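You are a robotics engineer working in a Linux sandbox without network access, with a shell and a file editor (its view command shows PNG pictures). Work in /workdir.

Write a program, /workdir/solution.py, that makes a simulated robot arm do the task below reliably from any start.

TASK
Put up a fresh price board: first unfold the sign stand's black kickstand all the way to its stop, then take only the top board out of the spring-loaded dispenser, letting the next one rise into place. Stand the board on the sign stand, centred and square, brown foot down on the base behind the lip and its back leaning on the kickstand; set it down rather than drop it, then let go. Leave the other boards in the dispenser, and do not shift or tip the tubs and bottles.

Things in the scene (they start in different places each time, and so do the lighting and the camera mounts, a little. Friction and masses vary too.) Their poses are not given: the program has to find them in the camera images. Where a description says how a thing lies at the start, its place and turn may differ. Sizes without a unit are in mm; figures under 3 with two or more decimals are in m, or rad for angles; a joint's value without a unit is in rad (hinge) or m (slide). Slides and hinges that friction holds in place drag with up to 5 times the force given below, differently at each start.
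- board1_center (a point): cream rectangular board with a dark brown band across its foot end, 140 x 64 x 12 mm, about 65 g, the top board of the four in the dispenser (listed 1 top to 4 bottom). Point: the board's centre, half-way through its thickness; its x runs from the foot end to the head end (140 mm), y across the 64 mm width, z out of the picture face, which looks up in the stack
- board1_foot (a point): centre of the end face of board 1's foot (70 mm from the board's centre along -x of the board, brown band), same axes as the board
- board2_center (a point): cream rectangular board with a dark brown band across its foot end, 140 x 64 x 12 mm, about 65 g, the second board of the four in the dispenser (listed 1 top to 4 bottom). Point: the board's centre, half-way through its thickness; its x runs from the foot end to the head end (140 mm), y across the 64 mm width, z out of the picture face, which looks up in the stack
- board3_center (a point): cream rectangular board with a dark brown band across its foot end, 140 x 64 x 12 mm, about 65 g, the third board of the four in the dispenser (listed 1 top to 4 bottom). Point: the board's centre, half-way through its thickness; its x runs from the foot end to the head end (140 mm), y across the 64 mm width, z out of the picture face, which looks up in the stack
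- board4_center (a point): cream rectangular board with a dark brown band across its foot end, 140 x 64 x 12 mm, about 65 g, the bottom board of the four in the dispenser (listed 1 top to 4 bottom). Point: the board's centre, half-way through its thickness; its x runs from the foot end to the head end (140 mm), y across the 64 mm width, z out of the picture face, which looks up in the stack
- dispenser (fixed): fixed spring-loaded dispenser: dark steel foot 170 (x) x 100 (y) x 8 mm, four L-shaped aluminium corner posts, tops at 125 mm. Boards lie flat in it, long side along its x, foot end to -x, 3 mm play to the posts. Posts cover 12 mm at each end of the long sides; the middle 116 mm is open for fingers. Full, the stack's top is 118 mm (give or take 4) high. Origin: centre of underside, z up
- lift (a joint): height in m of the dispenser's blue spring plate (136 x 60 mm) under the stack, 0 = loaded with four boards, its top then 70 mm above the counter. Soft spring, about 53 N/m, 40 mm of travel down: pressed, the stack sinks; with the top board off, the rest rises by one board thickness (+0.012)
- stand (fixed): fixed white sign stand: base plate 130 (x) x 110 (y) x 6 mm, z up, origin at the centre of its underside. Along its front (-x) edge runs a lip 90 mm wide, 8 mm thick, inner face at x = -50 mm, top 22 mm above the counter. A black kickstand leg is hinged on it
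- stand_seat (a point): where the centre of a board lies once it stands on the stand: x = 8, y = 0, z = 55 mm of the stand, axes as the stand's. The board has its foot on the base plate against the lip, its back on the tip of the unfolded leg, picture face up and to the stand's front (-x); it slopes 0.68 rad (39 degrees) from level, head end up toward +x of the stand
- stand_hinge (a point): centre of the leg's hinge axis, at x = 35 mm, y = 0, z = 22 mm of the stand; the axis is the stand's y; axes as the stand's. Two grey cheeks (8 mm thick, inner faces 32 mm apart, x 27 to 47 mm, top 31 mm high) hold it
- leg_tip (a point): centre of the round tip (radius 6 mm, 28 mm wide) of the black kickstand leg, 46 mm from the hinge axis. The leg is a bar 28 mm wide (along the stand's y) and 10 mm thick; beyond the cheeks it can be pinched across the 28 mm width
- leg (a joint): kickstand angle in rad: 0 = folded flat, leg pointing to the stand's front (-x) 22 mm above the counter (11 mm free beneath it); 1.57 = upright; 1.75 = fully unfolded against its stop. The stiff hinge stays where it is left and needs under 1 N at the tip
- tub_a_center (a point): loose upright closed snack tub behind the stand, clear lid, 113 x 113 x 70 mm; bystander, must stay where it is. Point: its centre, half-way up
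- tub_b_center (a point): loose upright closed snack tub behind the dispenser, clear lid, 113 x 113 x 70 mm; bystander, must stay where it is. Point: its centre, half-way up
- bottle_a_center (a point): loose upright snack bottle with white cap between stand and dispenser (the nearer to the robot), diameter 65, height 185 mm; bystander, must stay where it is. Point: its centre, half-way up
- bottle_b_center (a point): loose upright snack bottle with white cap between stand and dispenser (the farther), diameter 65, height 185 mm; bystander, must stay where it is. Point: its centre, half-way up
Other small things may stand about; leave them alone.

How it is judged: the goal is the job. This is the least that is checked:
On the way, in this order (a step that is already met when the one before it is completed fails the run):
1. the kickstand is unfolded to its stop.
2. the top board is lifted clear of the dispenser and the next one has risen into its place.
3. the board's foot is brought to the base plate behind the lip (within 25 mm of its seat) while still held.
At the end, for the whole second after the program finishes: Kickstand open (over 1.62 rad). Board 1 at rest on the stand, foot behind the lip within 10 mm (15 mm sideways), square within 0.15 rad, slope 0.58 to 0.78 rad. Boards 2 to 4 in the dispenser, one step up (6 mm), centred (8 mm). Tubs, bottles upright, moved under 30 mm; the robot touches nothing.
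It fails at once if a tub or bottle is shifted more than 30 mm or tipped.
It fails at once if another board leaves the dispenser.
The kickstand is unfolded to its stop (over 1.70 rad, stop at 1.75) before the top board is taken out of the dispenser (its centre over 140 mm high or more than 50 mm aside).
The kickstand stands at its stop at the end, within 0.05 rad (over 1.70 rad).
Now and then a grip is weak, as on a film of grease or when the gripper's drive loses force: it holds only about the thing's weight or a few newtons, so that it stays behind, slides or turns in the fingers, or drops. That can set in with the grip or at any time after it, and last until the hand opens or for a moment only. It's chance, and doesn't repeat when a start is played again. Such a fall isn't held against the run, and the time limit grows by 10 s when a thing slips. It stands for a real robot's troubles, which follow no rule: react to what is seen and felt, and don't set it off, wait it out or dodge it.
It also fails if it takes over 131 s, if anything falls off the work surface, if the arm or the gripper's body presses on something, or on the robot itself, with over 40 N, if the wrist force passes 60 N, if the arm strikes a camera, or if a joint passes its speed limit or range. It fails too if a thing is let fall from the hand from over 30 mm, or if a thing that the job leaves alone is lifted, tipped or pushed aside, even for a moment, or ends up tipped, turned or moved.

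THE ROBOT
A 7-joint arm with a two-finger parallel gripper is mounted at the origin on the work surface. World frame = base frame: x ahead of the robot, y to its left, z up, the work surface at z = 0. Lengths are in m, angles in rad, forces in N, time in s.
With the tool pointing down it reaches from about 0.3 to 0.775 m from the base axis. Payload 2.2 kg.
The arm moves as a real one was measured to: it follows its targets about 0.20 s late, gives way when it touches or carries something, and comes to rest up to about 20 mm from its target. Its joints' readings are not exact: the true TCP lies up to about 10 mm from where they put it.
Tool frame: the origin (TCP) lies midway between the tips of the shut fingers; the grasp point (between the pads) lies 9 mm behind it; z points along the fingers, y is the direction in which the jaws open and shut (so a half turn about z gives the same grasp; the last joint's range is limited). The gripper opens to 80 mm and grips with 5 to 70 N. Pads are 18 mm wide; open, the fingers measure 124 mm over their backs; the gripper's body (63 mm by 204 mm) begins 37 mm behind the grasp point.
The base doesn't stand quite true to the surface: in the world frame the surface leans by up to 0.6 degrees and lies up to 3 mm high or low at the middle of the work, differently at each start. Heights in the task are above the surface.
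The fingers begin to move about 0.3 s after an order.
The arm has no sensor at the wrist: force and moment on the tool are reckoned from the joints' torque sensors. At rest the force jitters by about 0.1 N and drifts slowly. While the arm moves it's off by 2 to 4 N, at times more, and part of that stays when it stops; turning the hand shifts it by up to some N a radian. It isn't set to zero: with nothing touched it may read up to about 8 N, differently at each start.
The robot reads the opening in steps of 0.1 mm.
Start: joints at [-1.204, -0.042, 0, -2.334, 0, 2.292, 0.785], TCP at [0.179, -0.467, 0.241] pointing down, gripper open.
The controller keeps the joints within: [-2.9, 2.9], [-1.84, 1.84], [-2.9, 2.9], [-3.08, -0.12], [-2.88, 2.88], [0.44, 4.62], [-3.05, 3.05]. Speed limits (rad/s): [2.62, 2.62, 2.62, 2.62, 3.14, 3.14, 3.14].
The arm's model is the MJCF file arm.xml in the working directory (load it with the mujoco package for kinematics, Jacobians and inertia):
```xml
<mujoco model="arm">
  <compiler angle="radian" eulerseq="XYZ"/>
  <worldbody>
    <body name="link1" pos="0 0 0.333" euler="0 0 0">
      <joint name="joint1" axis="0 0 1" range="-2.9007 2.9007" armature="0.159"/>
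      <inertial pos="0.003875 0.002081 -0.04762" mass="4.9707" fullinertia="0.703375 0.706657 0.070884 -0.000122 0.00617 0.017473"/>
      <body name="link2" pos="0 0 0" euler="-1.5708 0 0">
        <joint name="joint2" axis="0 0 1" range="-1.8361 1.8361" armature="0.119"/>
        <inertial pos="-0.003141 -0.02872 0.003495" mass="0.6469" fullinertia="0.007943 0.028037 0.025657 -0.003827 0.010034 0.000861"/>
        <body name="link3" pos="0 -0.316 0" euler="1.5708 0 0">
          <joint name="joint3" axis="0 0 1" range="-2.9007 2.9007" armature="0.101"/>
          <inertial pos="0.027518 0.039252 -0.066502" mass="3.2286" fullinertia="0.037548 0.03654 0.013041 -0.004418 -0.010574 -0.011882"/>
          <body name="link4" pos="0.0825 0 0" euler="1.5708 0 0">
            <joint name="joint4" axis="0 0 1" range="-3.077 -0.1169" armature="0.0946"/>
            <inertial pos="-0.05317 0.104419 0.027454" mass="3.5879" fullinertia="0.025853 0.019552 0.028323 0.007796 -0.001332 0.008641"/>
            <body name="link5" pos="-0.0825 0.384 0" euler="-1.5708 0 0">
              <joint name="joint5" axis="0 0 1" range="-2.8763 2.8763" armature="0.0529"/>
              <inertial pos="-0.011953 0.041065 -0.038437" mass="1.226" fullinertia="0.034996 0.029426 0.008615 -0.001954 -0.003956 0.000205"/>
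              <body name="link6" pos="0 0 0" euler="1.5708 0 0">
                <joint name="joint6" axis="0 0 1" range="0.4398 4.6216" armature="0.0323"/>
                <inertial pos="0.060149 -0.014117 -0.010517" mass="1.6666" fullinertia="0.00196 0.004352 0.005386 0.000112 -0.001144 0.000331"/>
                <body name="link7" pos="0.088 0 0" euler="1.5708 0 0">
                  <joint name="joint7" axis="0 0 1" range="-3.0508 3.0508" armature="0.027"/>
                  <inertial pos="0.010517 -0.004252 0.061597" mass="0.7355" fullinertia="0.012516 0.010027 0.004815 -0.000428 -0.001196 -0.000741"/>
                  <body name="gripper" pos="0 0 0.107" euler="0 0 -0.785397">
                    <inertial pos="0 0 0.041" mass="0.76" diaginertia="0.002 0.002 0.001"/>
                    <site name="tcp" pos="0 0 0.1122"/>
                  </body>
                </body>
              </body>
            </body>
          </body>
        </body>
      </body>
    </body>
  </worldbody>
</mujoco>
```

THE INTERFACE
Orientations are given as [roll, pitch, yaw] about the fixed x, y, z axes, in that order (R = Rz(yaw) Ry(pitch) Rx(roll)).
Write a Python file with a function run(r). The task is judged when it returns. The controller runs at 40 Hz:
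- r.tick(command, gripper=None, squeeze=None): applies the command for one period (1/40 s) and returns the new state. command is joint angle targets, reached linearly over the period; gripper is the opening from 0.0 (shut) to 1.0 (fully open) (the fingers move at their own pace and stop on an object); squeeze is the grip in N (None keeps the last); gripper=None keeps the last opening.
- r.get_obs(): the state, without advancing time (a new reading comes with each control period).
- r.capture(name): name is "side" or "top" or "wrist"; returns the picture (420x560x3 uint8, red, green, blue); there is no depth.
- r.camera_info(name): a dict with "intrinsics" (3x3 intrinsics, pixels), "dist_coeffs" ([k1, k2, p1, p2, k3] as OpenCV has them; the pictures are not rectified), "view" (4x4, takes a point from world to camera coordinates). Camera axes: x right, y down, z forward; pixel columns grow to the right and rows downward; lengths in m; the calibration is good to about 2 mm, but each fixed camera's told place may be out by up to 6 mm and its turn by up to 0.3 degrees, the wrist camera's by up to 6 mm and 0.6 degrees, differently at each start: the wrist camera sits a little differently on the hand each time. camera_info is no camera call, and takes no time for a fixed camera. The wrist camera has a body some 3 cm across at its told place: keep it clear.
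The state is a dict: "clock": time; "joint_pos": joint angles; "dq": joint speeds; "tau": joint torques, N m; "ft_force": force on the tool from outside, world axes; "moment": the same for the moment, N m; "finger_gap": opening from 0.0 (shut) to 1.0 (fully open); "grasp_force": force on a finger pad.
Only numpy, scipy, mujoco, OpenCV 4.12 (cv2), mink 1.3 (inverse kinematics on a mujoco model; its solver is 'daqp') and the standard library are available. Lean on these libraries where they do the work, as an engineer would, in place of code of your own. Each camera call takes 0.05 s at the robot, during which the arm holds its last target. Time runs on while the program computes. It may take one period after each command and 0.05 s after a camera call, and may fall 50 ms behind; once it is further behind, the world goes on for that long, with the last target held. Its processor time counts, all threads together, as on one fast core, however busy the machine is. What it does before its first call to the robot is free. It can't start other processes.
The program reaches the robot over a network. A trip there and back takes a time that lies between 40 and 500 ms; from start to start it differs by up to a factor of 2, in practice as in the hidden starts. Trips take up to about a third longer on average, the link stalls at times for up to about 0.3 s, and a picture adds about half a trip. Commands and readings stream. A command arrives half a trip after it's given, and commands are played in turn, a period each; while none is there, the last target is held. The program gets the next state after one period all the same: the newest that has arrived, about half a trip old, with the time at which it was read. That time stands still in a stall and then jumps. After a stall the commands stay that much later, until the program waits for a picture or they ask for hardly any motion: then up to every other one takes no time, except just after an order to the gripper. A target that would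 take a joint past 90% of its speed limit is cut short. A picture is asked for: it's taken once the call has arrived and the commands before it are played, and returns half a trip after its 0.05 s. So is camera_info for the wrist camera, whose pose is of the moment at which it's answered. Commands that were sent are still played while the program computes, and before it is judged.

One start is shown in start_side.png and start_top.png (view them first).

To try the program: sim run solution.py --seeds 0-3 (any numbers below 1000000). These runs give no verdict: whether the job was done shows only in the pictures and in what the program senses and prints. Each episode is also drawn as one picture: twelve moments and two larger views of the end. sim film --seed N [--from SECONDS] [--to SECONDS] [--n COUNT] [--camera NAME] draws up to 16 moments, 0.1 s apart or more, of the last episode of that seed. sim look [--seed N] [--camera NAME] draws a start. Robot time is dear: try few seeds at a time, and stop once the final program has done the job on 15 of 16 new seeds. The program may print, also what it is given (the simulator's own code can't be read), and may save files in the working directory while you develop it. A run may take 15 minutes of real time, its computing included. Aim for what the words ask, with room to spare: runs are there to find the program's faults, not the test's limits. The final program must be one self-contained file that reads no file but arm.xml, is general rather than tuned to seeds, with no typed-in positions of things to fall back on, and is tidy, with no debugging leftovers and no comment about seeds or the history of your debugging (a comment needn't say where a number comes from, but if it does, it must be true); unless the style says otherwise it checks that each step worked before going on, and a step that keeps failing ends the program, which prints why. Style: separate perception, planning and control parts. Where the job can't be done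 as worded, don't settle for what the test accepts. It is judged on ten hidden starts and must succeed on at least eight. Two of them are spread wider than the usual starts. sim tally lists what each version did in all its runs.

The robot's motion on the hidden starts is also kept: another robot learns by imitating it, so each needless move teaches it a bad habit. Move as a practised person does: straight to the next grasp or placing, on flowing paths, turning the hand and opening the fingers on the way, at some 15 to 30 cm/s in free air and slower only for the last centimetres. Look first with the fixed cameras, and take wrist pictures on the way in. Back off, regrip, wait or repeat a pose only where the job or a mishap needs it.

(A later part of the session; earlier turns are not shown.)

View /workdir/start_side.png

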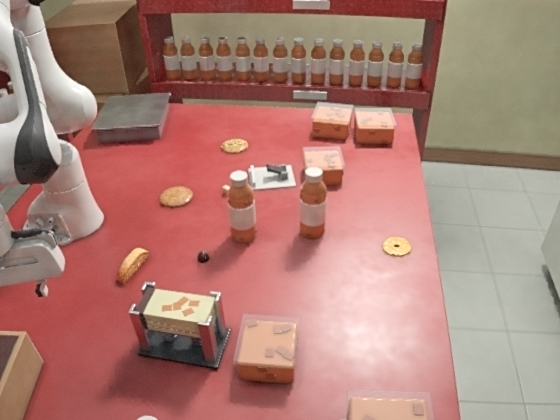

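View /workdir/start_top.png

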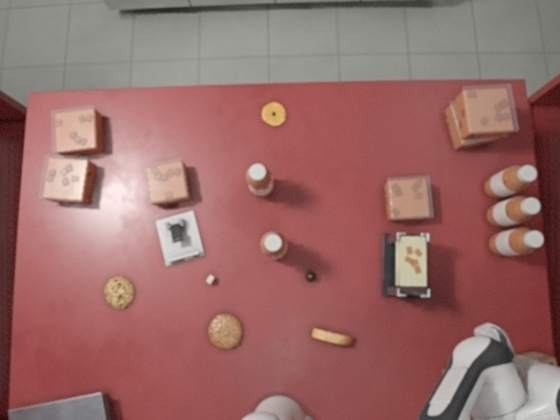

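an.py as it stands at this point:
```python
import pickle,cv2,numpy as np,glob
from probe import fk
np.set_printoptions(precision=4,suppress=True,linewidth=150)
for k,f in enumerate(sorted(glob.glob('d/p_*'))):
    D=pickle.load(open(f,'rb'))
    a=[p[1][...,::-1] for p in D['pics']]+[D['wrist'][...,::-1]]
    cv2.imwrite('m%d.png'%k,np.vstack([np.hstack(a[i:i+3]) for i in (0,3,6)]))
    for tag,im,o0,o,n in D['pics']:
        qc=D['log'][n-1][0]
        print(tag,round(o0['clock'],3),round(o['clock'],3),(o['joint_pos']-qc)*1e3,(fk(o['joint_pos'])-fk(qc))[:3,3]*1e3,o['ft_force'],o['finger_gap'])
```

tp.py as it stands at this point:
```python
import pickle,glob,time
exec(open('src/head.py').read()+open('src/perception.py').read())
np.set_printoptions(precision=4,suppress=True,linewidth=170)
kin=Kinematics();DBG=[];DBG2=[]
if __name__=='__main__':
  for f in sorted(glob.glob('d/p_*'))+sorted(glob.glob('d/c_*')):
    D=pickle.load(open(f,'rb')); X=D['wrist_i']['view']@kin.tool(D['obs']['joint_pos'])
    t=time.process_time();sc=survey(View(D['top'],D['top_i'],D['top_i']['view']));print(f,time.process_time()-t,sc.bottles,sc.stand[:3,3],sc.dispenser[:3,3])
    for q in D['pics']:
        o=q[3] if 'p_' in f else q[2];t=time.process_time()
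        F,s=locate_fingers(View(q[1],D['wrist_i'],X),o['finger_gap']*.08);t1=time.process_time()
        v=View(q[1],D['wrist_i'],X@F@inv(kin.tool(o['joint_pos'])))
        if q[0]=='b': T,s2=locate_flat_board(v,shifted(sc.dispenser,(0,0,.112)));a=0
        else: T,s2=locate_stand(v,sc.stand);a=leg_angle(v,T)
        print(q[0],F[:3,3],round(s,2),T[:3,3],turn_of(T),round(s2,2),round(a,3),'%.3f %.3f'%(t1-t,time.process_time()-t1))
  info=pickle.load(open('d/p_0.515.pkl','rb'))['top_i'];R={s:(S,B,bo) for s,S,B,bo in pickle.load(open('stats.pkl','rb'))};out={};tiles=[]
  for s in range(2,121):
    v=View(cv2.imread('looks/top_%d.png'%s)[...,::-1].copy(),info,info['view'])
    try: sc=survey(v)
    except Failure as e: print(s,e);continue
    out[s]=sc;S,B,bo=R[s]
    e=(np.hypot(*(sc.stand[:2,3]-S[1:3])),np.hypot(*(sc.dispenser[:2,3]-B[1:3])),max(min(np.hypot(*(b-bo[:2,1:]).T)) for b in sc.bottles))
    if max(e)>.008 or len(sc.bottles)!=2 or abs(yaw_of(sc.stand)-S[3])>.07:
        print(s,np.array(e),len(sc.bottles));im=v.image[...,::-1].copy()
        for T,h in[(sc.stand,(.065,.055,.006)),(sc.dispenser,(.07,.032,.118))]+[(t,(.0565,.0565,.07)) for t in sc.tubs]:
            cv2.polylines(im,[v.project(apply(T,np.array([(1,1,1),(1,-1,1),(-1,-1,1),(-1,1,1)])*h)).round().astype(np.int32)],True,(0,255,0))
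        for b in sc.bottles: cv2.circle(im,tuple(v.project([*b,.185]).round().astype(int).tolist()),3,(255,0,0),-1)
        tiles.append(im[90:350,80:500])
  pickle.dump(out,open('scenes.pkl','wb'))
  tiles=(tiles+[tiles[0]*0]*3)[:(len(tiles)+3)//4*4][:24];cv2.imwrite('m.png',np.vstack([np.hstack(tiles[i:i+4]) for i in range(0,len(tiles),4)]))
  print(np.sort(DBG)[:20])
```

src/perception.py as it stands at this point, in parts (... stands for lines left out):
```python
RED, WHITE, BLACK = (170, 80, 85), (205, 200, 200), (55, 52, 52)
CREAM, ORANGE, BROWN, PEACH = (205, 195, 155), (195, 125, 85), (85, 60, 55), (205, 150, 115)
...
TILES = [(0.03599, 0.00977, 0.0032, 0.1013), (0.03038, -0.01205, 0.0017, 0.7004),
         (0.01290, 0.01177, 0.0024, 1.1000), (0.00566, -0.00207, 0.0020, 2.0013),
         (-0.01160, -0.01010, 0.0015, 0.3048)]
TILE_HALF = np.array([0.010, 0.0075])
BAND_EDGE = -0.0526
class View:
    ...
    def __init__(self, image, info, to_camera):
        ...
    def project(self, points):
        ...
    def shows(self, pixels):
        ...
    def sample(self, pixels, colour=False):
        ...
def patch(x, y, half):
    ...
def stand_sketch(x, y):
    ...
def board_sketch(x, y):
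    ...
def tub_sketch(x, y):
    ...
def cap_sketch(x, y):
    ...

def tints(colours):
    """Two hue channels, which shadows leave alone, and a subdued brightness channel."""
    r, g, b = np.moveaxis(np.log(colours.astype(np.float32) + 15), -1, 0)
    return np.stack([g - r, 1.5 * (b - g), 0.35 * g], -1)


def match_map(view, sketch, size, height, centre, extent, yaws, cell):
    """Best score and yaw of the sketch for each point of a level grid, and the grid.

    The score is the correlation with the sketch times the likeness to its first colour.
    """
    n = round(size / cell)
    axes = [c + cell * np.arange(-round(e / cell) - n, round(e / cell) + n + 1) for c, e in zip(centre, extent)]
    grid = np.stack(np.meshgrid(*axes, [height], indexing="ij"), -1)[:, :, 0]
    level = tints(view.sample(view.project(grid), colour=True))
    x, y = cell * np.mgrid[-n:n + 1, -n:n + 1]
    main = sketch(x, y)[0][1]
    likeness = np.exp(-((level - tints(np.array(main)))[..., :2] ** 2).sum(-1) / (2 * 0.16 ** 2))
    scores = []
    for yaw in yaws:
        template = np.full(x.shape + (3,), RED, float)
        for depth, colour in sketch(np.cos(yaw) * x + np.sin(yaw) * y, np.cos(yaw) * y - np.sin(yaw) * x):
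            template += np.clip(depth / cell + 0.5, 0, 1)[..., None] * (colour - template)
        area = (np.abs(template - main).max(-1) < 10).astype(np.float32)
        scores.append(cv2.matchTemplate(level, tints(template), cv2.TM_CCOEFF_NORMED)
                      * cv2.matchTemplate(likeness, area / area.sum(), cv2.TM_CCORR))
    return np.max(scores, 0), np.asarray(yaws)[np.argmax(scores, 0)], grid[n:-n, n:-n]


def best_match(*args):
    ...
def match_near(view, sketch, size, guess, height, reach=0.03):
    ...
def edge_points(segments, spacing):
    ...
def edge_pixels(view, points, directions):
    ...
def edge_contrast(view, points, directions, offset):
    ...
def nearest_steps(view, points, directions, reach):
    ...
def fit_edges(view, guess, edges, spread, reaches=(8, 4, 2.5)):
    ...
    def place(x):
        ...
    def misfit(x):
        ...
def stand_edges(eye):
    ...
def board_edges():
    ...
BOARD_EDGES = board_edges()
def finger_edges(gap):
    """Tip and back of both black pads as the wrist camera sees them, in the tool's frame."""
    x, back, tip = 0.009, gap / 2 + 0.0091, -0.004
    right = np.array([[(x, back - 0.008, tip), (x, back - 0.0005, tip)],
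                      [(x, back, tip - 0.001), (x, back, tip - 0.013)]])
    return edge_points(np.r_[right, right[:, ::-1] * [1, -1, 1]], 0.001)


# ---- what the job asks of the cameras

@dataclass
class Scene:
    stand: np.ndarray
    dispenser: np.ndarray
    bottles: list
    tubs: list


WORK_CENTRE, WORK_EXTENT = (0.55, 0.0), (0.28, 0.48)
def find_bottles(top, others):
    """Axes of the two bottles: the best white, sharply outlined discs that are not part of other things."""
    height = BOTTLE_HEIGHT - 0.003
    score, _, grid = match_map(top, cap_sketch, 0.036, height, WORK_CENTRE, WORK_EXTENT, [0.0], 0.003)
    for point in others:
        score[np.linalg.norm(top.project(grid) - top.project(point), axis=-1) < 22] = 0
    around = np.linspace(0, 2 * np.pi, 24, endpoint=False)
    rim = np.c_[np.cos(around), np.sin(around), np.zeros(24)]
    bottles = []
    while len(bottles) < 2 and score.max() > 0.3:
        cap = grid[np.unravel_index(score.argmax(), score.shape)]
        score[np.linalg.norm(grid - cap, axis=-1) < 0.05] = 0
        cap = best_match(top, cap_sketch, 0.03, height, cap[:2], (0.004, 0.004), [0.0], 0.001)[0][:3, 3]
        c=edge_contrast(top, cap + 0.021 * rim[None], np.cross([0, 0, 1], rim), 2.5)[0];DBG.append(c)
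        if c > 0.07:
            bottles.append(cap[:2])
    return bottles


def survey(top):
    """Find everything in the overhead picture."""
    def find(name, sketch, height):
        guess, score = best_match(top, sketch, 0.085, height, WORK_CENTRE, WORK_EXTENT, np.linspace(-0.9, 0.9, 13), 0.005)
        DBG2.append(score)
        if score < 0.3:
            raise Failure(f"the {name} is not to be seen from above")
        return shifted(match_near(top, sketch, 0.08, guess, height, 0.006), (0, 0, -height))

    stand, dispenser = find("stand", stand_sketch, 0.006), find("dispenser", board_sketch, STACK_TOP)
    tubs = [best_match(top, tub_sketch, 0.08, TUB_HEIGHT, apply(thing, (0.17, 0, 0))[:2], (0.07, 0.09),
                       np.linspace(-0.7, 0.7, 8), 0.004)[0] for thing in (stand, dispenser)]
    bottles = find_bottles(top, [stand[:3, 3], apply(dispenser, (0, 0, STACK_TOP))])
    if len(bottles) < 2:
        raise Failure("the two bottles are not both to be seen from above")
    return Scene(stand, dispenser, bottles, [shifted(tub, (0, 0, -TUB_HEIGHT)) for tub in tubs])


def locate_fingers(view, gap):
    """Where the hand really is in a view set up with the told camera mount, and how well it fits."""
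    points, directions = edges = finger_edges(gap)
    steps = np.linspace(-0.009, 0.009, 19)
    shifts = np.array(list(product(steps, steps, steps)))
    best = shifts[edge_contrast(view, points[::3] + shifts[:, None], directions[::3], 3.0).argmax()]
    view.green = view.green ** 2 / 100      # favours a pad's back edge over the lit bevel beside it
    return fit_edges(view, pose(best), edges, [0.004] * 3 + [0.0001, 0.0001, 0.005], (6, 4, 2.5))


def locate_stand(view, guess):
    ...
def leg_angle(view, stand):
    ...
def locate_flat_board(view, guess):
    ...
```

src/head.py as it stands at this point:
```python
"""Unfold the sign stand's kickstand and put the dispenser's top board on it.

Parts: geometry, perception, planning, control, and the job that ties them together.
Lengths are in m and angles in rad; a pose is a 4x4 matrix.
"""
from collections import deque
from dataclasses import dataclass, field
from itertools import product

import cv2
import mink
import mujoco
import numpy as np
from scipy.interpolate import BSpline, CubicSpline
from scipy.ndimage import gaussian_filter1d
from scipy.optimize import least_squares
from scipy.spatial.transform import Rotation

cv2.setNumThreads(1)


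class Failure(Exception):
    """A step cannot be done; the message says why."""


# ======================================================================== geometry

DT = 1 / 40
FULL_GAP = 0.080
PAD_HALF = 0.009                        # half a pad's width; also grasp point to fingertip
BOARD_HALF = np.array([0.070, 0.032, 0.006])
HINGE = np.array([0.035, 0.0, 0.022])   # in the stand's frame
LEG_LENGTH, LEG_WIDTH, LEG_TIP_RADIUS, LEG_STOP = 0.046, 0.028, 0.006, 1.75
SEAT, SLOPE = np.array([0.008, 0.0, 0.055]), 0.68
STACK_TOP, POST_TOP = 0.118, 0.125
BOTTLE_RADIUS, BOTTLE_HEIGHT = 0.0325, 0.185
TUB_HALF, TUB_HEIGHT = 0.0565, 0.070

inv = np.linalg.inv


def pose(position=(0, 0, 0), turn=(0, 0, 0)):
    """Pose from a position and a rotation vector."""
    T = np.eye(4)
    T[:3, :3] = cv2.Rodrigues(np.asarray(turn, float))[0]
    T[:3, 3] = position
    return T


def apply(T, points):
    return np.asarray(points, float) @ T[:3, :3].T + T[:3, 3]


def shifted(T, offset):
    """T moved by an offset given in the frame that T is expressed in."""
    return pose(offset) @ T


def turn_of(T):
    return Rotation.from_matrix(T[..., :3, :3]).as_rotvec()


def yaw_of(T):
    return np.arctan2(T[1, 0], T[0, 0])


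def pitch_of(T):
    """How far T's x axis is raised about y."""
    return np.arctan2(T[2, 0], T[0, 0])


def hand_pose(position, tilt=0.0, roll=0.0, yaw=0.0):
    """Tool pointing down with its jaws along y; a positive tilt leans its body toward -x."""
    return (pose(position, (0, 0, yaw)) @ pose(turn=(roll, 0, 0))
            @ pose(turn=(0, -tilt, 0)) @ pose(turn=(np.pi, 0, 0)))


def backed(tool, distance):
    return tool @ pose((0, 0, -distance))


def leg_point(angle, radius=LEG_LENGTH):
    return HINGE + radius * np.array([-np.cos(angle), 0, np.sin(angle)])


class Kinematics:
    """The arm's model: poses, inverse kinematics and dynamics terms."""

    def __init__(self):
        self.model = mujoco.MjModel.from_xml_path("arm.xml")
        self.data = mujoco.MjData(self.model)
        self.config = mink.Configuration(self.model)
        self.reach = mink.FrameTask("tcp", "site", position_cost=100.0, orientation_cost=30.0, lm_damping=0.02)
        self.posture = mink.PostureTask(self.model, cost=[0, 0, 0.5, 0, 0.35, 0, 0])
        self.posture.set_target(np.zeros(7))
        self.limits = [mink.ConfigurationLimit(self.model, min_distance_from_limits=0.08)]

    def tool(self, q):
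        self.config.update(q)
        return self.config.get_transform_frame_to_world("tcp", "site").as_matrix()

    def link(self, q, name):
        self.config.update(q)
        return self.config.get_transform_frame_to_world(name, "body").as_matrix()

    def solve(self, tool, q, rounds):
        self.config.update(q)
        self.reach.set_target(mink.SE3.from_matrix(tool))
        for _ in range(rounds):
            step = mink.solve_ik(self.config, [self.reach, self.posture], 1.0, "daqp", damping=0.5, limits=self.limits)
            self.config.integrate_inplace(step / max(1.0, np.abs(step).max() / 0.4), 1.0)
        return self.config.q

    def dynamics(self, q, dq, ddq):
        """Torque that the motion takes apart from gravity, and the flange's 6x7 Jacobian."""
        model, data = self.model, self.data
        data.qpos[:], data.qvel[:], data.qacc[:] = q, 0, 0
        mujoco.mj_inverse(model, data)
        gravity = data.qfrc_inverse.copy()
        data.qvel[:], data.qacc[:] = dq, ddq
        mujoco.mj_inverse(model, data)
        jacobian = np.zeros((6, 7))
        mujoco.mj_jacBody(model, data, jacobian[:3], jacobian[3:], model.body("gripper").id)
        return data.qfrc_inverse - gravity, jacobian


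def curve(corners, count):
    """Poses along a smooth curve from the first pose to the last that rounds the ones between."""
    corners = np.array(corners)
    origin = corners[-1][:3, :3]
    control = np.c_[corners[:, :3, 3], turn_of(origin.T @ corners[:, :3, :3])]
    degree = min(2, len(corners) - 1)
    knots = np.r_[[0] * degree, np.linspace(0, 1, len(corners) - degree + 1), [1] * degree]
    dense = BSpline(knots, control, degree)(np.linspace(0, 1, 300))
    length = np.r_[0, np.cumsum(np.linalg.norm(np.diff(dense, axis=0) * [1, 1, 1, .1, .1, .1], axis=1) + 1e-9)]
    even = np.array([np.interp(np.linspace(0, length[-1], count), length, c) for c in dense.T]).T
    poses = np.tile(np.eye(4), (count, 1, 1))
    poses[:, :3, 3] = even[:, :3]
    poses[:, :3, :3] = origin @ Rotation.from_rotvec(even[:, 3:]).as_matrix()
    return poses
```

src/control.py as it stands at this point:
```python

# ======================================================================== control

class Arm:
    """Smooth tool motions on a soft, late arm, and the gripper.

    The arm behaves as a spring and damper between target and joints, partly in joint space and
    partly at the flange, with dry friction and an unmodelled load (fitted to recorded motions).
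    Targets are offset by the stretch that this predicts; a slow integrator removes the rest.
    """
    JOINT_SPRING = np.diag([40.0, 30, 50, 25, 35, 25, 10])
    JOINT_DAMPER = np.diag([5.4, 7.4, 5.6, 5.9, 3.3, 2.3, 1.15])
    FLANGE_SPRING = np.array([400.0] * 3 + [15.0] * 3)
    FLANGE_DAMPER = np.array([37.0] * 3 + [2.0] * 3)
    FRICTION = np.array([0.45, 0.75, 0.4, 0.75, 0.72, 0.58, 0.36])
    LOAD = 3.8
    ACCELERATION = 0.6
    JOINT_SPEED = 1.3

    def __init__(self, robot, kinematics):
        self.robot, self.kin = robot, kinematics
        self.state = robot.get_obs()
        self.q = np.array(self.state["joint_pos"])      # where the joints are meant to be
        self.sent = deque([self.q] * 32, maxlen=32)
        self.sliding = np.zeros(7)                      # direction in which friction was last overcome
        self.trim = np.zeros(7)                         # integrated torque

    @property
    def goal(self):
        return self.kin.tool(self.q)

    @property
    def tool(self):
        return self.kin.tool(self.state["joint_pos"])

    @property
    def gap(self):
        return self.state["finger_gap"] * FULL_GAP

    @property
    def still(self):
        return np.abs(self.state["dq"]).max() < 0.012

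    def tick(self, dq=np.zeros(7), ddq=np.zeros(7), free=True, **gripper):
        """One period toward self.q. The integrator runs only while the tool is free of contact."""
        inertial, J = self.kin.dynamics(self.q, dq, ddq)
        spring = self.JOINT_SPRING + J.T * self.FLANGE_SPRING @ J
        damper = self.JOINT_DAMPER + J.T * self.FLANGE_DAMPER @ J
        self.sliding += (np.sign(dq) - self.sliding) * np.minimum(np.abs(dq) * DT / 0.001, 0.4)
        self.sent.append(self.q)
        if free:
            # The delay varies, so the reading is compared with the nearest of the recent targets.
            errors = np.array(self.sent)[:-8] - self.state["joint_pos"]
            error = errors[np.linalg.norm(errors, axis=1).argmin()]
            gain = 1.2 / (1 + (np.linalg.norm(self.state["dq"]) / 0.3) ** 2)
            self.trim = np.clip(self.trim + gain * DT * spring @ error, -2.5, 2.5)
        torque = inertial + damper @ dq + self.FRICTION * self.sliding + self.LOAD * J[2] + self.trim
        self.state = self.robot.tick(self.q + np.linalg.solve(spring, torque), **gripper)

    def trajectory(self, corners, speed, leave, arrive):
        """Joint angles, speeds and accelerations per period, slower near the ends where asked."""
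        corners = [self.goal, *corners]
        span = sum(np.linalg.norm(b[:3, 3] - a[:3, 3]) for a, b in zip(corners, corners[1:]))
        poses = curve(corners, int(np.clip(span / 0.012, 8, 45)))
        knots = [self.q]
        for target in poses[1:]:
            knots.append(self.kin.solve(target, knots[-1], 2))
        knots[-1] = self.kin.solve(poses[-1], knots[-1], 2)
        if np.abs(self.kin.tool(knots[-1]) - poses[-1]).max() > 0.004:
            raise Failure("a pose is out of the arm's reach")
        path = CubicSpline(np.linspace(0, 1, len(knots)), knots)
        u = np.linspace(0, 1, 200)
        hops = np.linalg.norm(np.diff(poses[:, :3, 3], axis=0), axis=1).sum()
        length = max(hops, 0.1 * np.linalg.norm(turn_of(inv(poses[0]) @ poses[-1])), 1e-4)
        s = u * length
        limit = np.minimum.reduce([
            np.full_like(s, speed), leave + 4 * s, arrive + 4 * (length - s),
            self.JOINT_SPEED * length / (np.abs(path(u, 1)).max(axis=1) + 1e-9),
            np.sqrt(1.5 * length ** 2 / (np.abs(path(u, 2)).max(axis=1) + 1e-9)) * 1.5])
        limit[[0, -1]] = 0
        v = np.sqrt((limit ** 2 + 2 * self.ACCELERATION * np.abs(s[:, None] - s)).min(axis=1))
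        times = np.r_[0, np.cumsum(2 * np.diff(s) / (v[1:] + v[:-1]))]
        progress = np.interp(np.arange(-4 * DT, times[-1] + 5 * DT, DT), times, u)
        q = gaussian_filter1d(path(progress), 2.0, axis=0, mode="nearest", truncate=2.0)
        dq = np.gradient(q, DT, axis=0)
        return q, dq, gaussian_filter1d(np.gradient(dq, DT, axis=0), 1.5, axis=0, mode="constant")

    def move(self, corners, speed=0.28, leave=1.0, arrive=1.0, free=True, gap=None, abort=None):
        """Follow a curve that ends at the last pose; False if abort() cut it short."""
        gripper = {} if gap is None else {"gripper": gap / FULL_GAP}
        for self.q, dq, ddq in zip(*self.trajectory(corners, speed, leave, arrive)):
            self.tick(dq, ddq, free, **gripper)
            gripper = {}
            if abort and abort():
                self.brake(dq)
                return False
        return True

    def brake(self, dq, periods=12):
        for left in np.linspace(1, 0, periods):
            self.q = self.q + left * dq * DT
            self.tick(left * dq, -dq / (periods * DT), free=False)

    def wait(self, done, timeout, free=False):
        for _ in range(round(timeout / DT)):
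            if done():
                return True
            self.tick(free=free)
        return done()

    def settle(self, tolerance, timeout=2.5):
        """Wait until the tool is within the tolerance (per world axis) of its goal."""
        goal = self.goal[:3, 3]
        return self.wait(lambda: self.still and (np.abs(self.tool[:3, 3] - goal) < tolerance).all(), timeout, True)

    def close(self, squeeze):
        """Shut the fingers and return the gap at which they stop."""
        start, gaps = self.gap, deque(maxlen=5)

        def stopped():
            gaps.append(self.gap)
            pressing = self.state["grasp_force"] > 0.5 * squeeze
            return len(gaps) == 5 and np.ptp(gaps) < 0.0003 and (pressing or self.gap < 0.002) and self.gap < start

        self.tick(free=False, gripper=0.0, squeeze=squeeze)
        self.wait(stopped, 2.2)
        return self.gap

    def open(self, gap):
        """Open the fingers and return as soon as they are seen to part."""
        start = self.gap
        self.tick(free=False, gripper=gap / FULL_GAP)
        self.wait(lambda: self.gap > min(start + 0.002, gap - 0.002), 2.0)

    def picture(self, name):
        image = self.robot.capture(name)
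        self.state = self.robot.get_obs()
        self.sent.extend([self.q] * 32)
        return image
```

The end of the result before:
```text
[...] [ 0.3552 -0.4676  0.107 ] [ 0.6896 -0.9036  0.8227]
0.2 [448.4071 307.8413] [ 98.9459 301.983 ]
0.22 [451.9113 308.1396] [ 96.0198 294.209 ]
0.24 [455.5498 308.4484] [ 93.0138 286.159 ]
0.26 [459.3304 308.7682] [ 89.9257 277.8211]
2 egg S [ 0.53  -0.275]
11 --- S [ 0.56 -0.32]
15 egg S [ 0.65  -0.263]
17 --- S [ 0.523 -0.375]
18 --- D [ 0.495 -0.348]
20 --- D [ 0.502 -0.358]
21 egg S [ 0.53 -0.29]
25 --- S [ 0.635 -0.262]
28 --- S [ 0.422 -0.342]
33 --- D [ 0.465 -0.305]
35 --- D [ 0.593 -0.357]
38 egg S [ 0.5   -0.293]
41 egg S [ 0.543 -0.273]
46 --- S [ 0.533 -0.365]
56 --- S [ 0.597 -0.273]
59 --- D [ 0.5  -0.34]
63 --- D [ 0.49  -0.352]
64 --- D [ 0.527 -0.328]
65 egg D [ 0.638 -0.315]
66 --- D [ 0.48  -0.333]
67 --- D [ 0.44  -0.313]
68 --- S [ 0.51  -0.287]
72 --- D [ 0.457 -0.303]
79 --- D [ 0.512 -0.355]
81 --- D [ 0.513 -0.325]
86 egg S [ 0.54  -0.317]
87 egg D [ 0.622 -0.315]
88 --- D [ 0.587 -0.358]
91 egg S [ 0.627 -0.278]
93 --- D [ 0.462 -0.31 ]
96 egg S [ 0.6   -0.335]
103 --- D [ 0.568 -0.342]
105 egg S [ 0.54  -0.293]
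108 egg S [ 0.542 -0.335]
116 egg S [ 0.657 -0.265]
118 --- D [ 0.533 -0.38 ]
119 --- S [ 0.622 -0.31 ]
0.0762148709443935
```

```bash
cd /workdir; python - <<'E'
s=open('src/perception.py').read()
s=s.replace("""        c=edge_contrast(top, cap + 0.021 * rim[None], np.cross([0, 0, 1], rim), 2.5)[0];DBG.append(c)
        if c > 0.07:""","        if edge_contrast(top, cap + 0.021 * rim[None], np.cross([0, 0, 1], rim), 2.5)[0] > 0.1:").replace("        DBG2.append(score)\n","")
s=s.replace("    tubs: list\n","    tubs: list\n    bulky: list             # (axis, radius) of large things that the task does not name\n")
s=s.replace("def survey(",'''def find_bulky(top, known):
    """Large patterned things other than the known ones, as (axis, radius)."""
    cell = 0.004
    grid = level_grid(WORK_CENTRE, np.add(WORK_EXTENT, (0, 0.08)), 0.11, cell)
    pixels = top.project(grid)
    level = top.sample(pixels)
    busy = cv2.blur(np.abs(level - cv2.blur(level, (5, 5))), (5, 5)) > 3.5
    for point in known:
        busy &= np.linalg.norm(pixels - top.project(point), axis=-1) > 40
    depth = cv2.distanceTransform(np.pad(busy, 1).astype(np.uint8), cv2.DIST_L2, 5)[1:-1, 1:-1] * cell
    count, labels = cv2.connectedComponents((depth > 0.055).astype(np.uint8))
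    return [(grid[labels == i][:, :2].mean(0), depth[labels == i].max()) for i in range(1, count)]


def survey(''')
s=s.replace("def match_map(",'''def level_grid(centre, extent, height, cell):
    axes = [c + cell * np.arange(-round(e / cell), round(e / cell) + 1) for c, e in zip(centre, extent)]
    return np.stack(np.meshgrid(*axes, [height], indexing="ij"), -1)[:, :, 0]


def match_map(''')
a=s.index("    axes = [c + cell * np.arange(-round(e / cell) - n");b=s.index("    level = tints")
s=s[:a]+"    grid = level_grid(centre, np.add(extent, n * cell), height, cell)\n"+s[b:]
a=s.index("    bottles = find_bottles(top, [");b=s.index("def locate_fingers")
s=s[:a]+'''    fixtures = [stand[:3, 3], apply(dispenser, (0, 0, STACK_TOP))]
    bottles = find_bottles(top, fixtures)
    if len(bottles) < 2:
        raise Failure("the two bottles are not both to be seen from above")
    bulky = find_bulky(top, fixtures + [tub[:3, 3] for tub in tubs] + [(*axis, 0.1) for axis in bottles])
    return Scene(stand, dispenser, bottles, [shifted(tub, (0, 0, -TUB_HEIGHT)) for tub in tubs], bulky)


'''+s[b:]
s=s.replace('''    bulky: list             # (axis, radius) of large things that the task does not name
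''','''    bulky: list             # (axis, radius) of large things that the task does not name

    def corrected(self, offset):
        """The same scene moved by an offset."""
        return Scene(shifted(self.stand, offset), shifted(self.dispenser, offset),
                     [axis + offset[:2] for axis in self.bottles], [shifted(tub, offset) for tub in self.tubs],
                     [(axis + offset[:2], radius) for axis, radius in self.bulky])
''')
open('src/perception.py','w').write(s)
s=open('tp.py').read()
s=s[:s.index("  print(np.sort(DBG)")]+"  print([(s,[(a.round(2).tolist(),round(float(r),3)) for a,r in sc.bulky]) for s,sc in out.items()][:45]);print(sum(len(sc.bulky) for sc in out.values()),[s for s,sc in out.items() if any(np.hypot(*(a-[.355,-.468]))>.05 for a,r in sc.bulky)])\n"
open('tp.py','w').write(s)
E
cat > src/planning.py <<'E'

# ======================================================================== planning

ROOM = 0.014            # clearance sought while working
TRAVEL_ROOM = 0.025     # and while travelling
LOOK_TILT = 0.42        # from straight above, the folded leg's angle cannot be told
PINCH_GAP, PINCH_RADIUS = 0.050, 0.043
BITE = 0.0085           # how far the fingertips reach below the top board's face
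FOOT_EDGE = np.array([-BOARD_HALF[0], 0, -BOARD_HALF[2]])


def body_spheres():
    """Rows (x, y, z, radius) that outline the gripper's body, the camera and the flange."""
    outline = [(0, 0.104), (0.011, 0.104), (0.022, 0.104), (0.027, 0.09), (0.03, 0.07), (0.032, 0.045), (0.032, 0.015)]
    shell = [(sx * x, sy * y, z, 0) for (x, y), sx, sy, z
             in product(outline, (1, -1), (1, -1), np.linspace(-0.046, -0.112, 5))]
    return np.array(shell + [(0.0815, 0.0137, -0.0926, 0.022), (0.05, 0.01, -0.1, 0.02), (0, 0, -0.145, 0.046),
                             (0, 0.065, -0.134, 0.026), (0, 0, -0.2, 0.055)])


def finger_spheres(gap):
    return np.array([(0, side * (gap / 2 + out), z, 0.011) for side in (1, -1)
                     for out, z in ((0.006, -0.008), (0.011, -0.03))])


def board_spheres(held):
    rim = [(x, y, -BOARD_HALF[2]) for x in np.linspace(-0.07, 0.07, 9) for y in (-0.032, 0, 0.032)]
    return np.c_[apply(held, rim), np.zeros(len(rim))]


BODY = body_spheres()
WRIST = {"link5": np.array([(0, 0.07, 0, 0.065), (0, 0.08, -0.1, 0.05), (0, 0, -0.22, 0.065)]),
         "link6": np.array([(0, 0, 0, 0.06), (0.088, 0.03, 0, 0.06)])}


def box_distance(points, frame, low, high):
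    """Signed distance to a box given by its corners in an upright frame."""
    excess = np.abs(apply(inv(frame), points) - np.add(low, high) / 2) - np.subtract(high, low) / 2
    return np.linalg.norm(np.maximum(excess, 0), axis=-1) + np.minimum(excess.max(-1), 0)


def column_distance(points, axis, radius, height):
    out, up = np.linalg.norm(points[..., :2] - axis, axis=-1) - radius, points[..., 2] - height
    return np.hypot(np.maximum(out, 0), np.maximum(up, 0)) + np.minimum(np.maximum(out, up), 0)


class Planner:
    """Chooses hand poses and paths that keep clear of the things in a scene."""

    def __init__(self, kinematics, scene):
        self.kin, self.scene = kinematics, scene

    def clearance(self, poses, spheres, fixtures=True):
        """For each pose, the least distance of its spheres to the bystanders and, if asked, the rest."""
        poses, scene = np.asarray(poses), self.scene
        points = spheres[:, :3] @ poses[:, :3, :3].transpose(0, 2, 1) + poses[:, None, :3, 3]
        gaps = [column_distance(points, axis, BOTTLE_RADIUS, BOTTLE_HEIGHT) for axis in scene.bottles]
        gaps += [column_distance(points, axis, radius, 0.21) for axis, radius in scene.bulky]
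        gaps += [box_distance(points, tub, (-TUB_HALF, -TUB_HALF, -1), (TUB_HALF, TUB_HALF, TUB_HEIGHT))
                 for tub in scene.tubs]
        if fixtures:
            gaps += [box_distance(points, scene.dispenser, (-0.08, -0.042, -1), (0.08, 0.042, POST_TOP)),
                     box_distance(points, scene.stand, (-0.06, -0.045, -1), (0.05, 0.045, 0.025)),
                     column_distance(points, (0, 0), 0.11, 0.4), points[..., 2] - scene.stand[2, 3]]
        return (np.min(gaps, 0) - spheres[:, 3]).min(1)

    def hand_clearance(self, poses, gap):
        return min(self.clearance(poses, BODY).min(), self.clearance(poses, finger_spheres(gap), False).min())

    def arm_clearance(self, poses):
        """Clearance of the forearm and wrist; negative for a pose out of reach."""
        worst = np.inf
        for tool in poses:
            turn = np.arctan2(tool[1, 3], tool[0, 3])
            q = self.kin.solve(tool, [turn, 0.3, 0, -2.1, 0, 2.4, 0.785 + turn - yaw_of(tool)], 25)
            if np.abs(self.kin.tool(q) - tool).max() > 0.002:
                return -1.0
            worst = min(worst, *(self.clearance([self.kin.link(q, name)], WRIST[name])[0] for name in WRIST))
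        return worst

    def choose(self, options, what):
        """The best of (awkwardness, build) options; build() gives (plan, hand clearance, key poses).

        Clearance counts up to ROOM, and a unit of awkwardness as much as 3 mm of it.
        """
        best, best_score, best_room = None, -np.inf, -np.inf
        for awkwardness, build in sorted(options, key=lambda option: option[0]):
            if ROOM - 0.003 * awkwardness <= best_score:
                break
            plan, room, keys = build()
            if min(room, ROOM) - 0.003 * awkwardness > best_score:
                room = min(room, self.arm_clearance(keys))
                if min(room, ROOM) - 0.003 * awkwardness > best_score:
                    best, best_score, best_room = plan, min(room, ROOM) - 0.003 * awkwardness, room
        self.last = best_room
        if best_room < -0.008:
            raise Failure(f"there is no room for the hand to {what}")
        return best

    def route(self, start, goal, gap=FULL_GAP, held=None, first=()):
        """Corners of the lowest arch from start to goal that clears everything; `first` leads it."""
        loose = finger_spheres(gap) if held is None else np.r_[finger_spheres(gap), board_spheres(held)]
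        takeoff = first[-1] if first else start
        level = (goal[:3, 3] - takeoff[:3, 3]) * [1, 1, 0]
        best, best_lack = None, np.inf
        for top, lead in product(max(takeoff[2, 3], goal[2, 3]) + np.arange(0.0, 0.3, 0.02), (0.25, 0.12, 0.0)):
            corners = [*first, shifted(takeoff, lead * level + (0, 0, top - takeoff[2, 3])),
                       shifted(goal, -lead * level + (0, 0, top - goal[2, 3])), goal]
            poses = curve([start, *corners], 36)
            room = np.minimum(self.clearance(poses, BODY), self.clearance(poses, loose))
            from_ends = np.linalg.norm(poses[:, None, :3, 3] - poses[[0, -1], :3, 3], axis=-1)
            needed = np.minimum(TRAVEL_ROOM, (room[[0, -1]] + 0.2 * from_ends).min(1)) - 0.002
            lack = (needed - room).max()
            if lack < best_lack - 0.001 or lack <= 0:
                best, best_lack = corners, lack
            if lack <= 0:
                break
        return best

    def viewpoint(self, tool):
        """The given pose, raised until it is well clear of everything."""
        for _ in range(15):
            if min(self.hand_clearance([tool], FULL_GAP), self.arm_clearance([tool])) > TRAVEL_ROOM:
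                break
            tool = shifted(tool, (0, 0, 0.012))
        return tool

    def leg_viewpoint(self, stand):
        return self.viewpoint(stand @ backed(hand_pose(leg_point(0.3), LOOK_TILT), 0.14))

    def leg_swing(self, stand, angle, start):
        """Approach, arc and retreat that unfold the leg from an angle, pinching it near the tip."""
        def build(tilt_from, tilt_to, roll, yaw):
            def at(a):
                tilt = np.interp(a, (0.2, LEG_STOP), (tilt_from, tilt_to))
                return stand @ backed(hand_pose(leg_point(a, PINCH_RADIUS), tilt, roll, yaw), -0.007)

            arc = [at(a) for a in np.linspace(angle, LEG_STOP, 8)]
            out = shifted(arc[-1], (0, 0, 0.035))
            view = stand @ hand_pose((0.02 - 0.15 * np.tan(max(tilt_to, 0)), 0, 0.16), max(tilt_to, 0))
            rise = max(0.05, 0.5 * (start[2, 3] - arc[0][2, 3])) if roll or yaw or tilt_from < 0.2 else 0.0
            above = shifted(arc[0], (0, 0, rise)) if rise else backed(arc[0], 0.05)
            plan = Swing([above, arc[0]], arc, [out, view])
            poses = np.r_[curve([start, *plan.approach], 8), arc[1:], curve([arc[-1], *plan.retreat], 6)]
            tips = apply(inv(stand) @ arc[0], list(product((-PAD_HALF, PAD_HALF), (-0.037, 0.037), [0])))
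            return plan, min(self.hand_clearance(poses, PINCH_GAP), tips[:, 2].min() + 0.003), [arc[0], arc[-1]]

        tilts = (LOOK_TILT, 0.2, 0.0, -0.25, -0.5, 0.65, 0.9)
        options = [(0.6 * abs(a - LOOK_TILT) + 0.5 * abs(b - 0.1) + 5 * abs(roll) + 6 * abs(yaw),
                    partial(build, a, b, roll, yaw))
                   for a, b, roll, yaw in product(tilts, (0.1, 0.4, 0.7, -0.2, -0.45),
                                                  (0, 0.12, -0.12, 0.24, -0.24), (0, 0.2, -0.2))]
        return self.choose(options, "unfold the kickstand")

    def placing(self, stand, held):
        """Hand poses that stand the board on its foot, slide it to the lip and lean it on the leg."""
        rest = apply(pose(SEAT, (0, -SLOPE, 0)), FOOT_EDGE)

        def at(back, up, slope):
            return stand @ pose(rest + (back, 0, up), (0, -slope, 0)) @ pose(-FOOT_EDGE) @ inv(held)

        seated = at(0, 0, SLOPE)
        exits = [backed(seated, 0.085), shifted(seated, (0, 0, 0.085))]
        rooms = [min(self.hand_clearance(curve([seated, way], 5), FULL_GAP), TRAVEL_ROOM) for way in exits]
        return Placing(above=at(0.006, 0.045, SLOPE + 0.05), touch=at(0.006, -0.002, SLOPE + 0.06),
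                       press=at(-0.003, -0.004, SLOPE + 0.005), seated=seated, exit=exits[np.argmax(rooms)])

    def board_grasp(self, board, stand, bite=BITE):
        """The hand's pose in the board's frame, chosen so that there is room to take and to place it."""
        def build(along, tilt):
            grasp = hand_pose((along, 0, BOARD_HALF[2] - bite + PAD_HALF * abs(np.sin(tilt))), tilt)
            take, put = board @ grasp, self.placing(stand, inv(grasp))
            poses = np.r_[curve([shifted(take, (0, 0, 0.06)), take], 3), curve([put.above, put.touch, put.press], 4),
                          curve([put.seated, put.exit], 4)]
            return grasp, self.hand_clearance(poses, FULL_GAP), [take, put.seated]

        options = [(40 * abs(along) + 2 * abs(tilt + 0.22), partial(build, along, tilt)) for along, tilt
                   in product(np.linspace(-0.039, 0.039, 7), (-0.22, -0.35, -0.48, -0.1, 0.05, 0.2, 0.35, 0.5))]
        return self.choose(options, "take and place the board")


@dataclass
class Swing:
    approach: list
    arc: list
    retreat: list


@dataclass
class Placing:
    above: np.ndarray
    touch: np.ndarray
    press: np.ndarray
    seated: np.ndarray
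    exit: np.ndarray

E
python - <<'E'
s=open('/workdir/src/head.py').read()
s=s.replace("from dataclasses import dataclass, field\n","from dataclasses import dataclass\nfrom functools import partial\n")
s=s.replace('''        self.posture.set_target(np.zeros(7))
''','''        self.posture.set_target(np.zeros(7))
        self.stay = mink.PostureTask(self.model, cost=0.0)
''')
s=s.replace('''    def solve(self, tool, q, rounds):
        self.config.update(q)
''','''    def solve(self, tool, q, rounds, reluctance=0.0):
        """Joint angles for a tool pose, starting from q; with reluctance the elbow stays nearer to q."""
        self.config.update(np.array(q))
        self.stay.set_target_from_configuration(self.config)
        self.stay.set_cost(reluctance)
''').replace("[self.reach, self.posture], 1.0, \"daqp\", damping=0.5, limits=self.limits)","[self.reach, self.posture, self.stay], 1.0, \"daqp\",\n                                 damping=0.3, limits=self.limits)")
open('/workdir/src/head.py','w').write(s)
s=open('/workdir/src/control.py').read()
s=s.replace('''        knots = [self.q]
        for target in poses[1:]:
            knots.append(self.kin.solve(target, knots[-1], 2))
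        knots[-1] = self.kin.solve(poses[-1], knots[-1], 2)
''','''        knots = [self.q]
        for target in poses[1:]:
            knots.append(self.kin.solve(target, knots[-1], 4, reluctance=1.0 if span > 0.15 else 2.5))
''')
open('/workdir/src/control.py','w').write(s)
E
cat > tplan.py <<'E'
import pickle,time,sys
exec(''.join(open('src/%s.py'%n).read() for n in('head','perception','planning','control')))
np.set_printoptions(precision=2,suppress=True,linewidth=200)
kin=Kinematics();SC=pickle.load(open('scenes.pkl','rb'));q0=np.array([-1.204, -0.042, 0, -2.334, 0, 2.292, 0.785])
class R:
    def get_obs(s): return {'joint_pos':q0}
tot=[]
for s,sc in SC.items():
    P=Planner(kin,sc);arm=Arm(R(),kin);T=[0];worst={};ct=[];Q=[]
    def mv(name,c,speed=.28,leave=1,arrive=1,held=None):
        t=time.process_time();q,dq,ddq=arm.trajectory(c,speed,leave,arrive);ct.append(time.process_time()-t);arm.q=q[-1];T[0]+=len(q)/40;Q.append(q)
        po=[kin.tool(x) for x in q[::3]]
        w=[P.clearance(po,BODY).min(),min(P.clearance([kin.link(x,n) for x in q[::3]],WRIST[n]).min() for n in WRIST),P.clearance(po,finger_spheres(.05),False).min()]
        if held is not None:w.append(P.clearance(po,board_spheres(held),False).min())
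        worst[name]=(min(w),np.argmin(w),max(p[2,3] for p in po),np.abs(ddq).max())
    try:
        t=time.process_time()
        mv('go',P.route(arm.goal,P.leg_viewpoint(sc.stand)));t1=time.process_time()
        sw=P.leg_swing(sc.stand,.3,arm.goal);r1=P.last;t2=time.process_time()
        mv('app',sw.approach,arrive=.04);mv('arc',sw.arc[1:],.08);mv('ret',sw.retreat)
        B=shifted(sc.dispenser,(0,0,.112));t3=time.process_time();g=P.board_grasp(B,sc.stand);r2=P.last;t4=time.process_time()
        mv('go2',P.route(arm.goal,shifted(B@g,(0,0,.085))));mv('dn',[B@g],arrive=.03)
        put=P.placing(sc.stand,inv(g));t5=time.process_time();c=P.route(arm.goal,put.above,.064,inv(g),[shifted(B@g,(0,0,.02)),shifted(B@g,(0,0,.045))]);t6=time.process_time()
        mv('carry',c,held=inv(g),leave=.05);mv('put',[put.touch],arrive=.03);mv('pr',[put.press],.03);mv('ex',[put.exit])
    except Failure as e: print(s,'FAIL',e,P.last,list(worst));continue
    e=lambda a:Rotation.from_matrix(inv(sc.stand)[:3,:3]@a[:3,:3]@np.diag([1,-1,-1])).as_euler('xyz')
    k=min(worst,key=lambda k:worst[k][0]);Q=np.vstack(Q);tot.append((T[0],worst['go'][2],worst['go2'][2],worst['carry'][2],max(w[3] for w in worst.values()),t1-t,t2-t1,t4-t3,t6-t5,max(ct),np.abs(Q[:,2]).max(),np.abs(Q[:,6]).max()))
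    if worst[k][0]<.012 or tot[-1][4]>6: print(s,'leg %.0f'%(r1*1e3),e(sw.arc[0]),e(sw.arc[-1])[1].round(2),'board %.0f'%(r2*1e3),(g[0,3]*1e3).round(),pitch_of(g).round(2),k,'%.0f'%(worst[k][0]*1e3),worst[k][1],round(tot[-1][4],1))
print(np.percentile(tot,[0,50,90,100],axis=0))
E
export OMP_NUM_THREADS=1 OPENBLAS_NUM_THREADS=1; python tp.py | tail -2; python tplan.py
```

```text
[(2, []), (3, []), (4, []), (5, []), (6, []), (7, []), (8, []), (9, []), (10, []), (11, []), (12, []), (13, []), (14, []), (15, []), (16, []), (17, []), (18, []), (19, []), (20, []), (21, []), (22, []), (23, []), (24, []), (25, []), (26, []), (27, []), (28, []), (29, []), (30, []), (31, []), (32, []), (33, []), (34, []), (35, []), (36, []), (37, []), (38, []), (39, []), (40, []), (41, []), (42, []), (43, []), (44, []), (45, []), (46, [])]
6 []
4 FAIL there is no room for the hand to take and place the board -0.011975150202420487 ['go', 'app', 'arc', 'ret']
6 leg 24 [ 0.12 -0.01 -0.  ] -0.1 board 15 13.0 -0.48 pr 11 1 4.0
7 leg 9 [-0.26 -0.39  0.1 ] -0.1 board 15 -13.0 -0.48 arc -10 1 5.6
8 leg 22 [-0.   -0.19 -0.  ] -0.1 board 20 0.0 -0.22 pr 10 1 4.1
9 FAIL a pose is out of the arm's reach 0.027758768351219106 ['go']
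10 leg 28 [-0.  -0.4 -0. ] -0.1 board 15 -13.0 -0.22 carry 11 3 4.4
13 leg 28 [-0.  -0.4 -0. ] -0.1 board 19 0.0 -0.22 carry 7 3 4.6
14 leg 28 [-0.  -0.4  0. ] -0.1 board 24 0.0 -0.22 carry 24 0 6.8
18 FAIL a pose is out of the arm's reach 0.024372001338347826 ['go', 'app', 'arc', 'ret', 'go2', 'dn', 'carry']
19 leg 28 [-0.  -0.4  0. ] -0.1 board 24 0.0 -0.22 carry 24 0 7.0
20 FAIL a pose is out of the arm's reach 0.027758768351219106 ['go']
23 leg 28 [-0.  -0.4 -0. ] -0.1 board 24 0.0 -0.22 carry 24 0 6.7
24 FAIL a pose is out of the arm's reach 0.024372001338347826 ['go', 'app', 'arc', 'ret', 'go2', 'dn', 'carry']
27 leg 6 [-0.26 -0.41 -0.09] -0.39 board 12 0.0 -0.22 pr -1 1 3.8
30 leg 23 [-0.   -0.61  0.  ] -0.1 board 14 0.0 -0.22 arc -14 1 6.7
31 leg 14 [-0.12 -0.01  0.  ] -0.1 board 15 13.0 -0.48 pr 11 1 3.7
34 leg 11 [ 0.26 -0.42  0.09] -0.68 board 14 0.0 0.05 ret 11 0 3.6
37 FAIL a pose is out of the arm's reach 0.01853155833209026 ['go', 'app']
38 leg 28 [-0.  -0.4 -0. ] -0.1 board 15 0.0 -0.35 carry 4 3 6.9
40 leg 28 [-0.  -0.4  0. ] -0.1 board 24 0.0 -0.22 carry 24 0 7.0
42 leg 13 [-0.  -0.4 -0. ] -0.1 board 13 -13.0 0.05 arc -2 1 6.8
43 leg 14 [-0.    0.03  0.  ] 0.45 board 13 0.0 -0.48 pr 9 1 6.1
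44 FAIL a pose is out of the arm's reach 0.024372001338347826 ['go', 'app', 'arc', 'ret', 'go2', 'dn', 'carry']
46 leg 28 [-0.  -0.4 -0. ] -0.1 board 10 -26.0 -0.1 carry 10 0 4.3
48 leg 11 [ 0.26 -0.42  0.09] -0.68 board 11 -39.0 -0.48 pr 5 1 4.6
49 leg 28 [-0.  -0.4  0. ] -0.1 board 16 0.0 -0.22 carry 16 0 6.4
51 FAIL a pose is out of the arm's reach 0.024372001338347826 ['go', 'app', 'arc', 'ret', 'go2', 'dn', 'carry']
52 leg 25 [-0.  -0.4 -0. ] -0.1 board 24 0.0 -0.22 carry 23 3 6.8
59 leg 28 [-0.  -0.4 -0. ] -0.1 board 24 0.0 -0.22 carry 24 0 7.2
60 leg 13 [-0.12  0.23 -0.03] -0.1 board 18 0.0 -0.35 arc 13 0 6.5
66 FAIL a pose is out of the arm's reach 0.015887342141449795 ['go', 'app']
67 leg 28 [-0.  -0.4  0. ] -0.1 board 24 0.0 -0.22 carry 24 0 6.2
68 leg 28 [-0.  -0.4  0. ] -0.1 board 24 0.0 -0.22 carry 24 0 6.6
69 leg 19 [-0.   -0.44  0.2 ] -0.7 board 23 0.0 -0.1 pr -0 1 3.9
71 FAIL a pose is out of the arm's reach 0.027758768351219106 ['go']
73 leg 28 [-0.  -0.4  0. ] -0.1 board 24 0.0 -0.22 carry 21 3 6.8
74 leg 28 [-0.  -0.4 -0. ] -0.1 board 24 0.0 -0.22 carry 14 3 7.1
75 leg 23 [-0.   -0.61  0.  ] -0.1 board 16 0.0 -0.22 carry 16 0 7.3
77 leg 7 [-0.29 -0.58  0.16] 0.19 board 7 -39.0 0.2 carry 7 0 6.9
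78 leg 28 [-0.  -0.4  0. ] -0.1 board 24 0.0 -0.22 carry 24 0 6.9
79 leg 4 [-0.35 -0.8   0.05] 0.19 board -3 39.0 -0.48 ex -3 0 7.2
81 FAIL a pose is out of the arm's reach 0.024372001338347826 ['go', 'app', 'arc', 'ret', 'go2', 'dn', 'carry']
82 FAIL a pose is out of the arm's reach 0.024372001338347826 ['go', 'app', 'arc', 'ret', 'go2', 'dn', 'carry']
84 leg 18 [-0.   -0.61 -0.  ] -0.1 board 20 0.0 -0.1 arc -5 1 6.8
85 leg 28 [-0.  -0.4  0. ] -0.1 board 24 0.0 -0.22 carry 25 0 6.5
89 leg 10 [-0.12  0.23 -0.03] -0.1 board 15 0.0 -0.48 app 5 0 4.2
93 leg 12 [-0.24 -0.01  0.  ] -0.1 board 15 0.0 -0.48 app 11 0 4.4
94 leg 8 [-0.    0.23  0.2 ] -0.1 board 15 13.0 -0.48 app 5 0 4.5
95 leg 11 [-0.26 -0.41  0.11] -0.39 board 14 0.0 0.05 ret 11 0 3.6
97 leg 28 [-0.  -0.4 -0. ] -0.1 board 18 13.0 -0.35 arc 11 1 4.6
99 leg 28 [-0.  -0.4  0. ] -0.1 board 24 0.0 -0.22 carry 12 3 4.0
100 leg 28 [-0.  -0.4 -0. ] -0.1 board 24 0.0 -0.22 carry 24 0 6.9
101 leg 16 [-0.  -0.4  0. ] -0.1 board 16 0.0 -0.22 carry 14 0 6.9
102 FAIL a pose is out of the arm's reach -0.00161736362406293 ['go', 'app']
104 leg 14 [ 0.24 -0.01 -0.  ] -0.1 board 14 0.0 -0.48 pr 11 1 4.0
106 leg 28 [-0.  -0.4 -0. ] -0.1 board 24 0.0 -0.22 arc 11 1 6.9
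107 leg 28 [-0.  -0.4  0. ] -0.1 board 24 0.0 -0.22 carry 24 0 7.0
108 leg 28 [-0.  -0.4  0. ] -0.1 board 15 -13.0 -0.22 carry 5 3 4.5
109 leg 26 [-0.  -0.4 -0. ] -0.1 board 24 0.0 -0.22 carry 24 3 6.4
110 leg 11 [-0.26 -0.41  0.11] -0.39 board 9 0.0 0.05 put 2 1 3.3
111 leg 28 [-0.  -0.4  0. ] -0.1 board 24 0.0 -0.22 carry 24 0 6.8
112 leg 28 [-0.  -0.4 -0. ] -0.1 board 24 0.0 -0.22 carry 24 0 6.8
113 FAIL there is no room for the hand to take and place the board -0.012342284837495925 ['go', 'app', 'arc', 'ret']
114 FAIL a pose is out of the arm's reach 0.027758768351219106 ['go']
117 leg 18 [ 0.15 -0.61 -0.08] -0.1 board 14 0.0 0.2 pr -22 1 6.7
118 leg 28 [-0.  -0.4  0. ] -0.1 board 24 0.0 -0.22 carry 24 0 7.2
120 leg 14 [-0.   -0.61  0.  ] -0.1 board 14 0.0 0.05 arc -18 1 6.4
[[13.58  0.24  0.19  0.16  3.28  0.01  0.01  0.01  0.    0.01  0.07  0.83]
 [15.66  0.24  0.22  0.26  4.77  0.02  0.01  0.01  0.05  0.01  0.39  1.43]
 [17.65  0.24  0.22  0.31  6.92  0.03  0.63  0.09  0.12  0.02  0.8   2.39]
 [19.1   0.24  0.24  0.44  7.25  0.04  1.23  0.28  0.14  0.02  2.83  2.97]]
```

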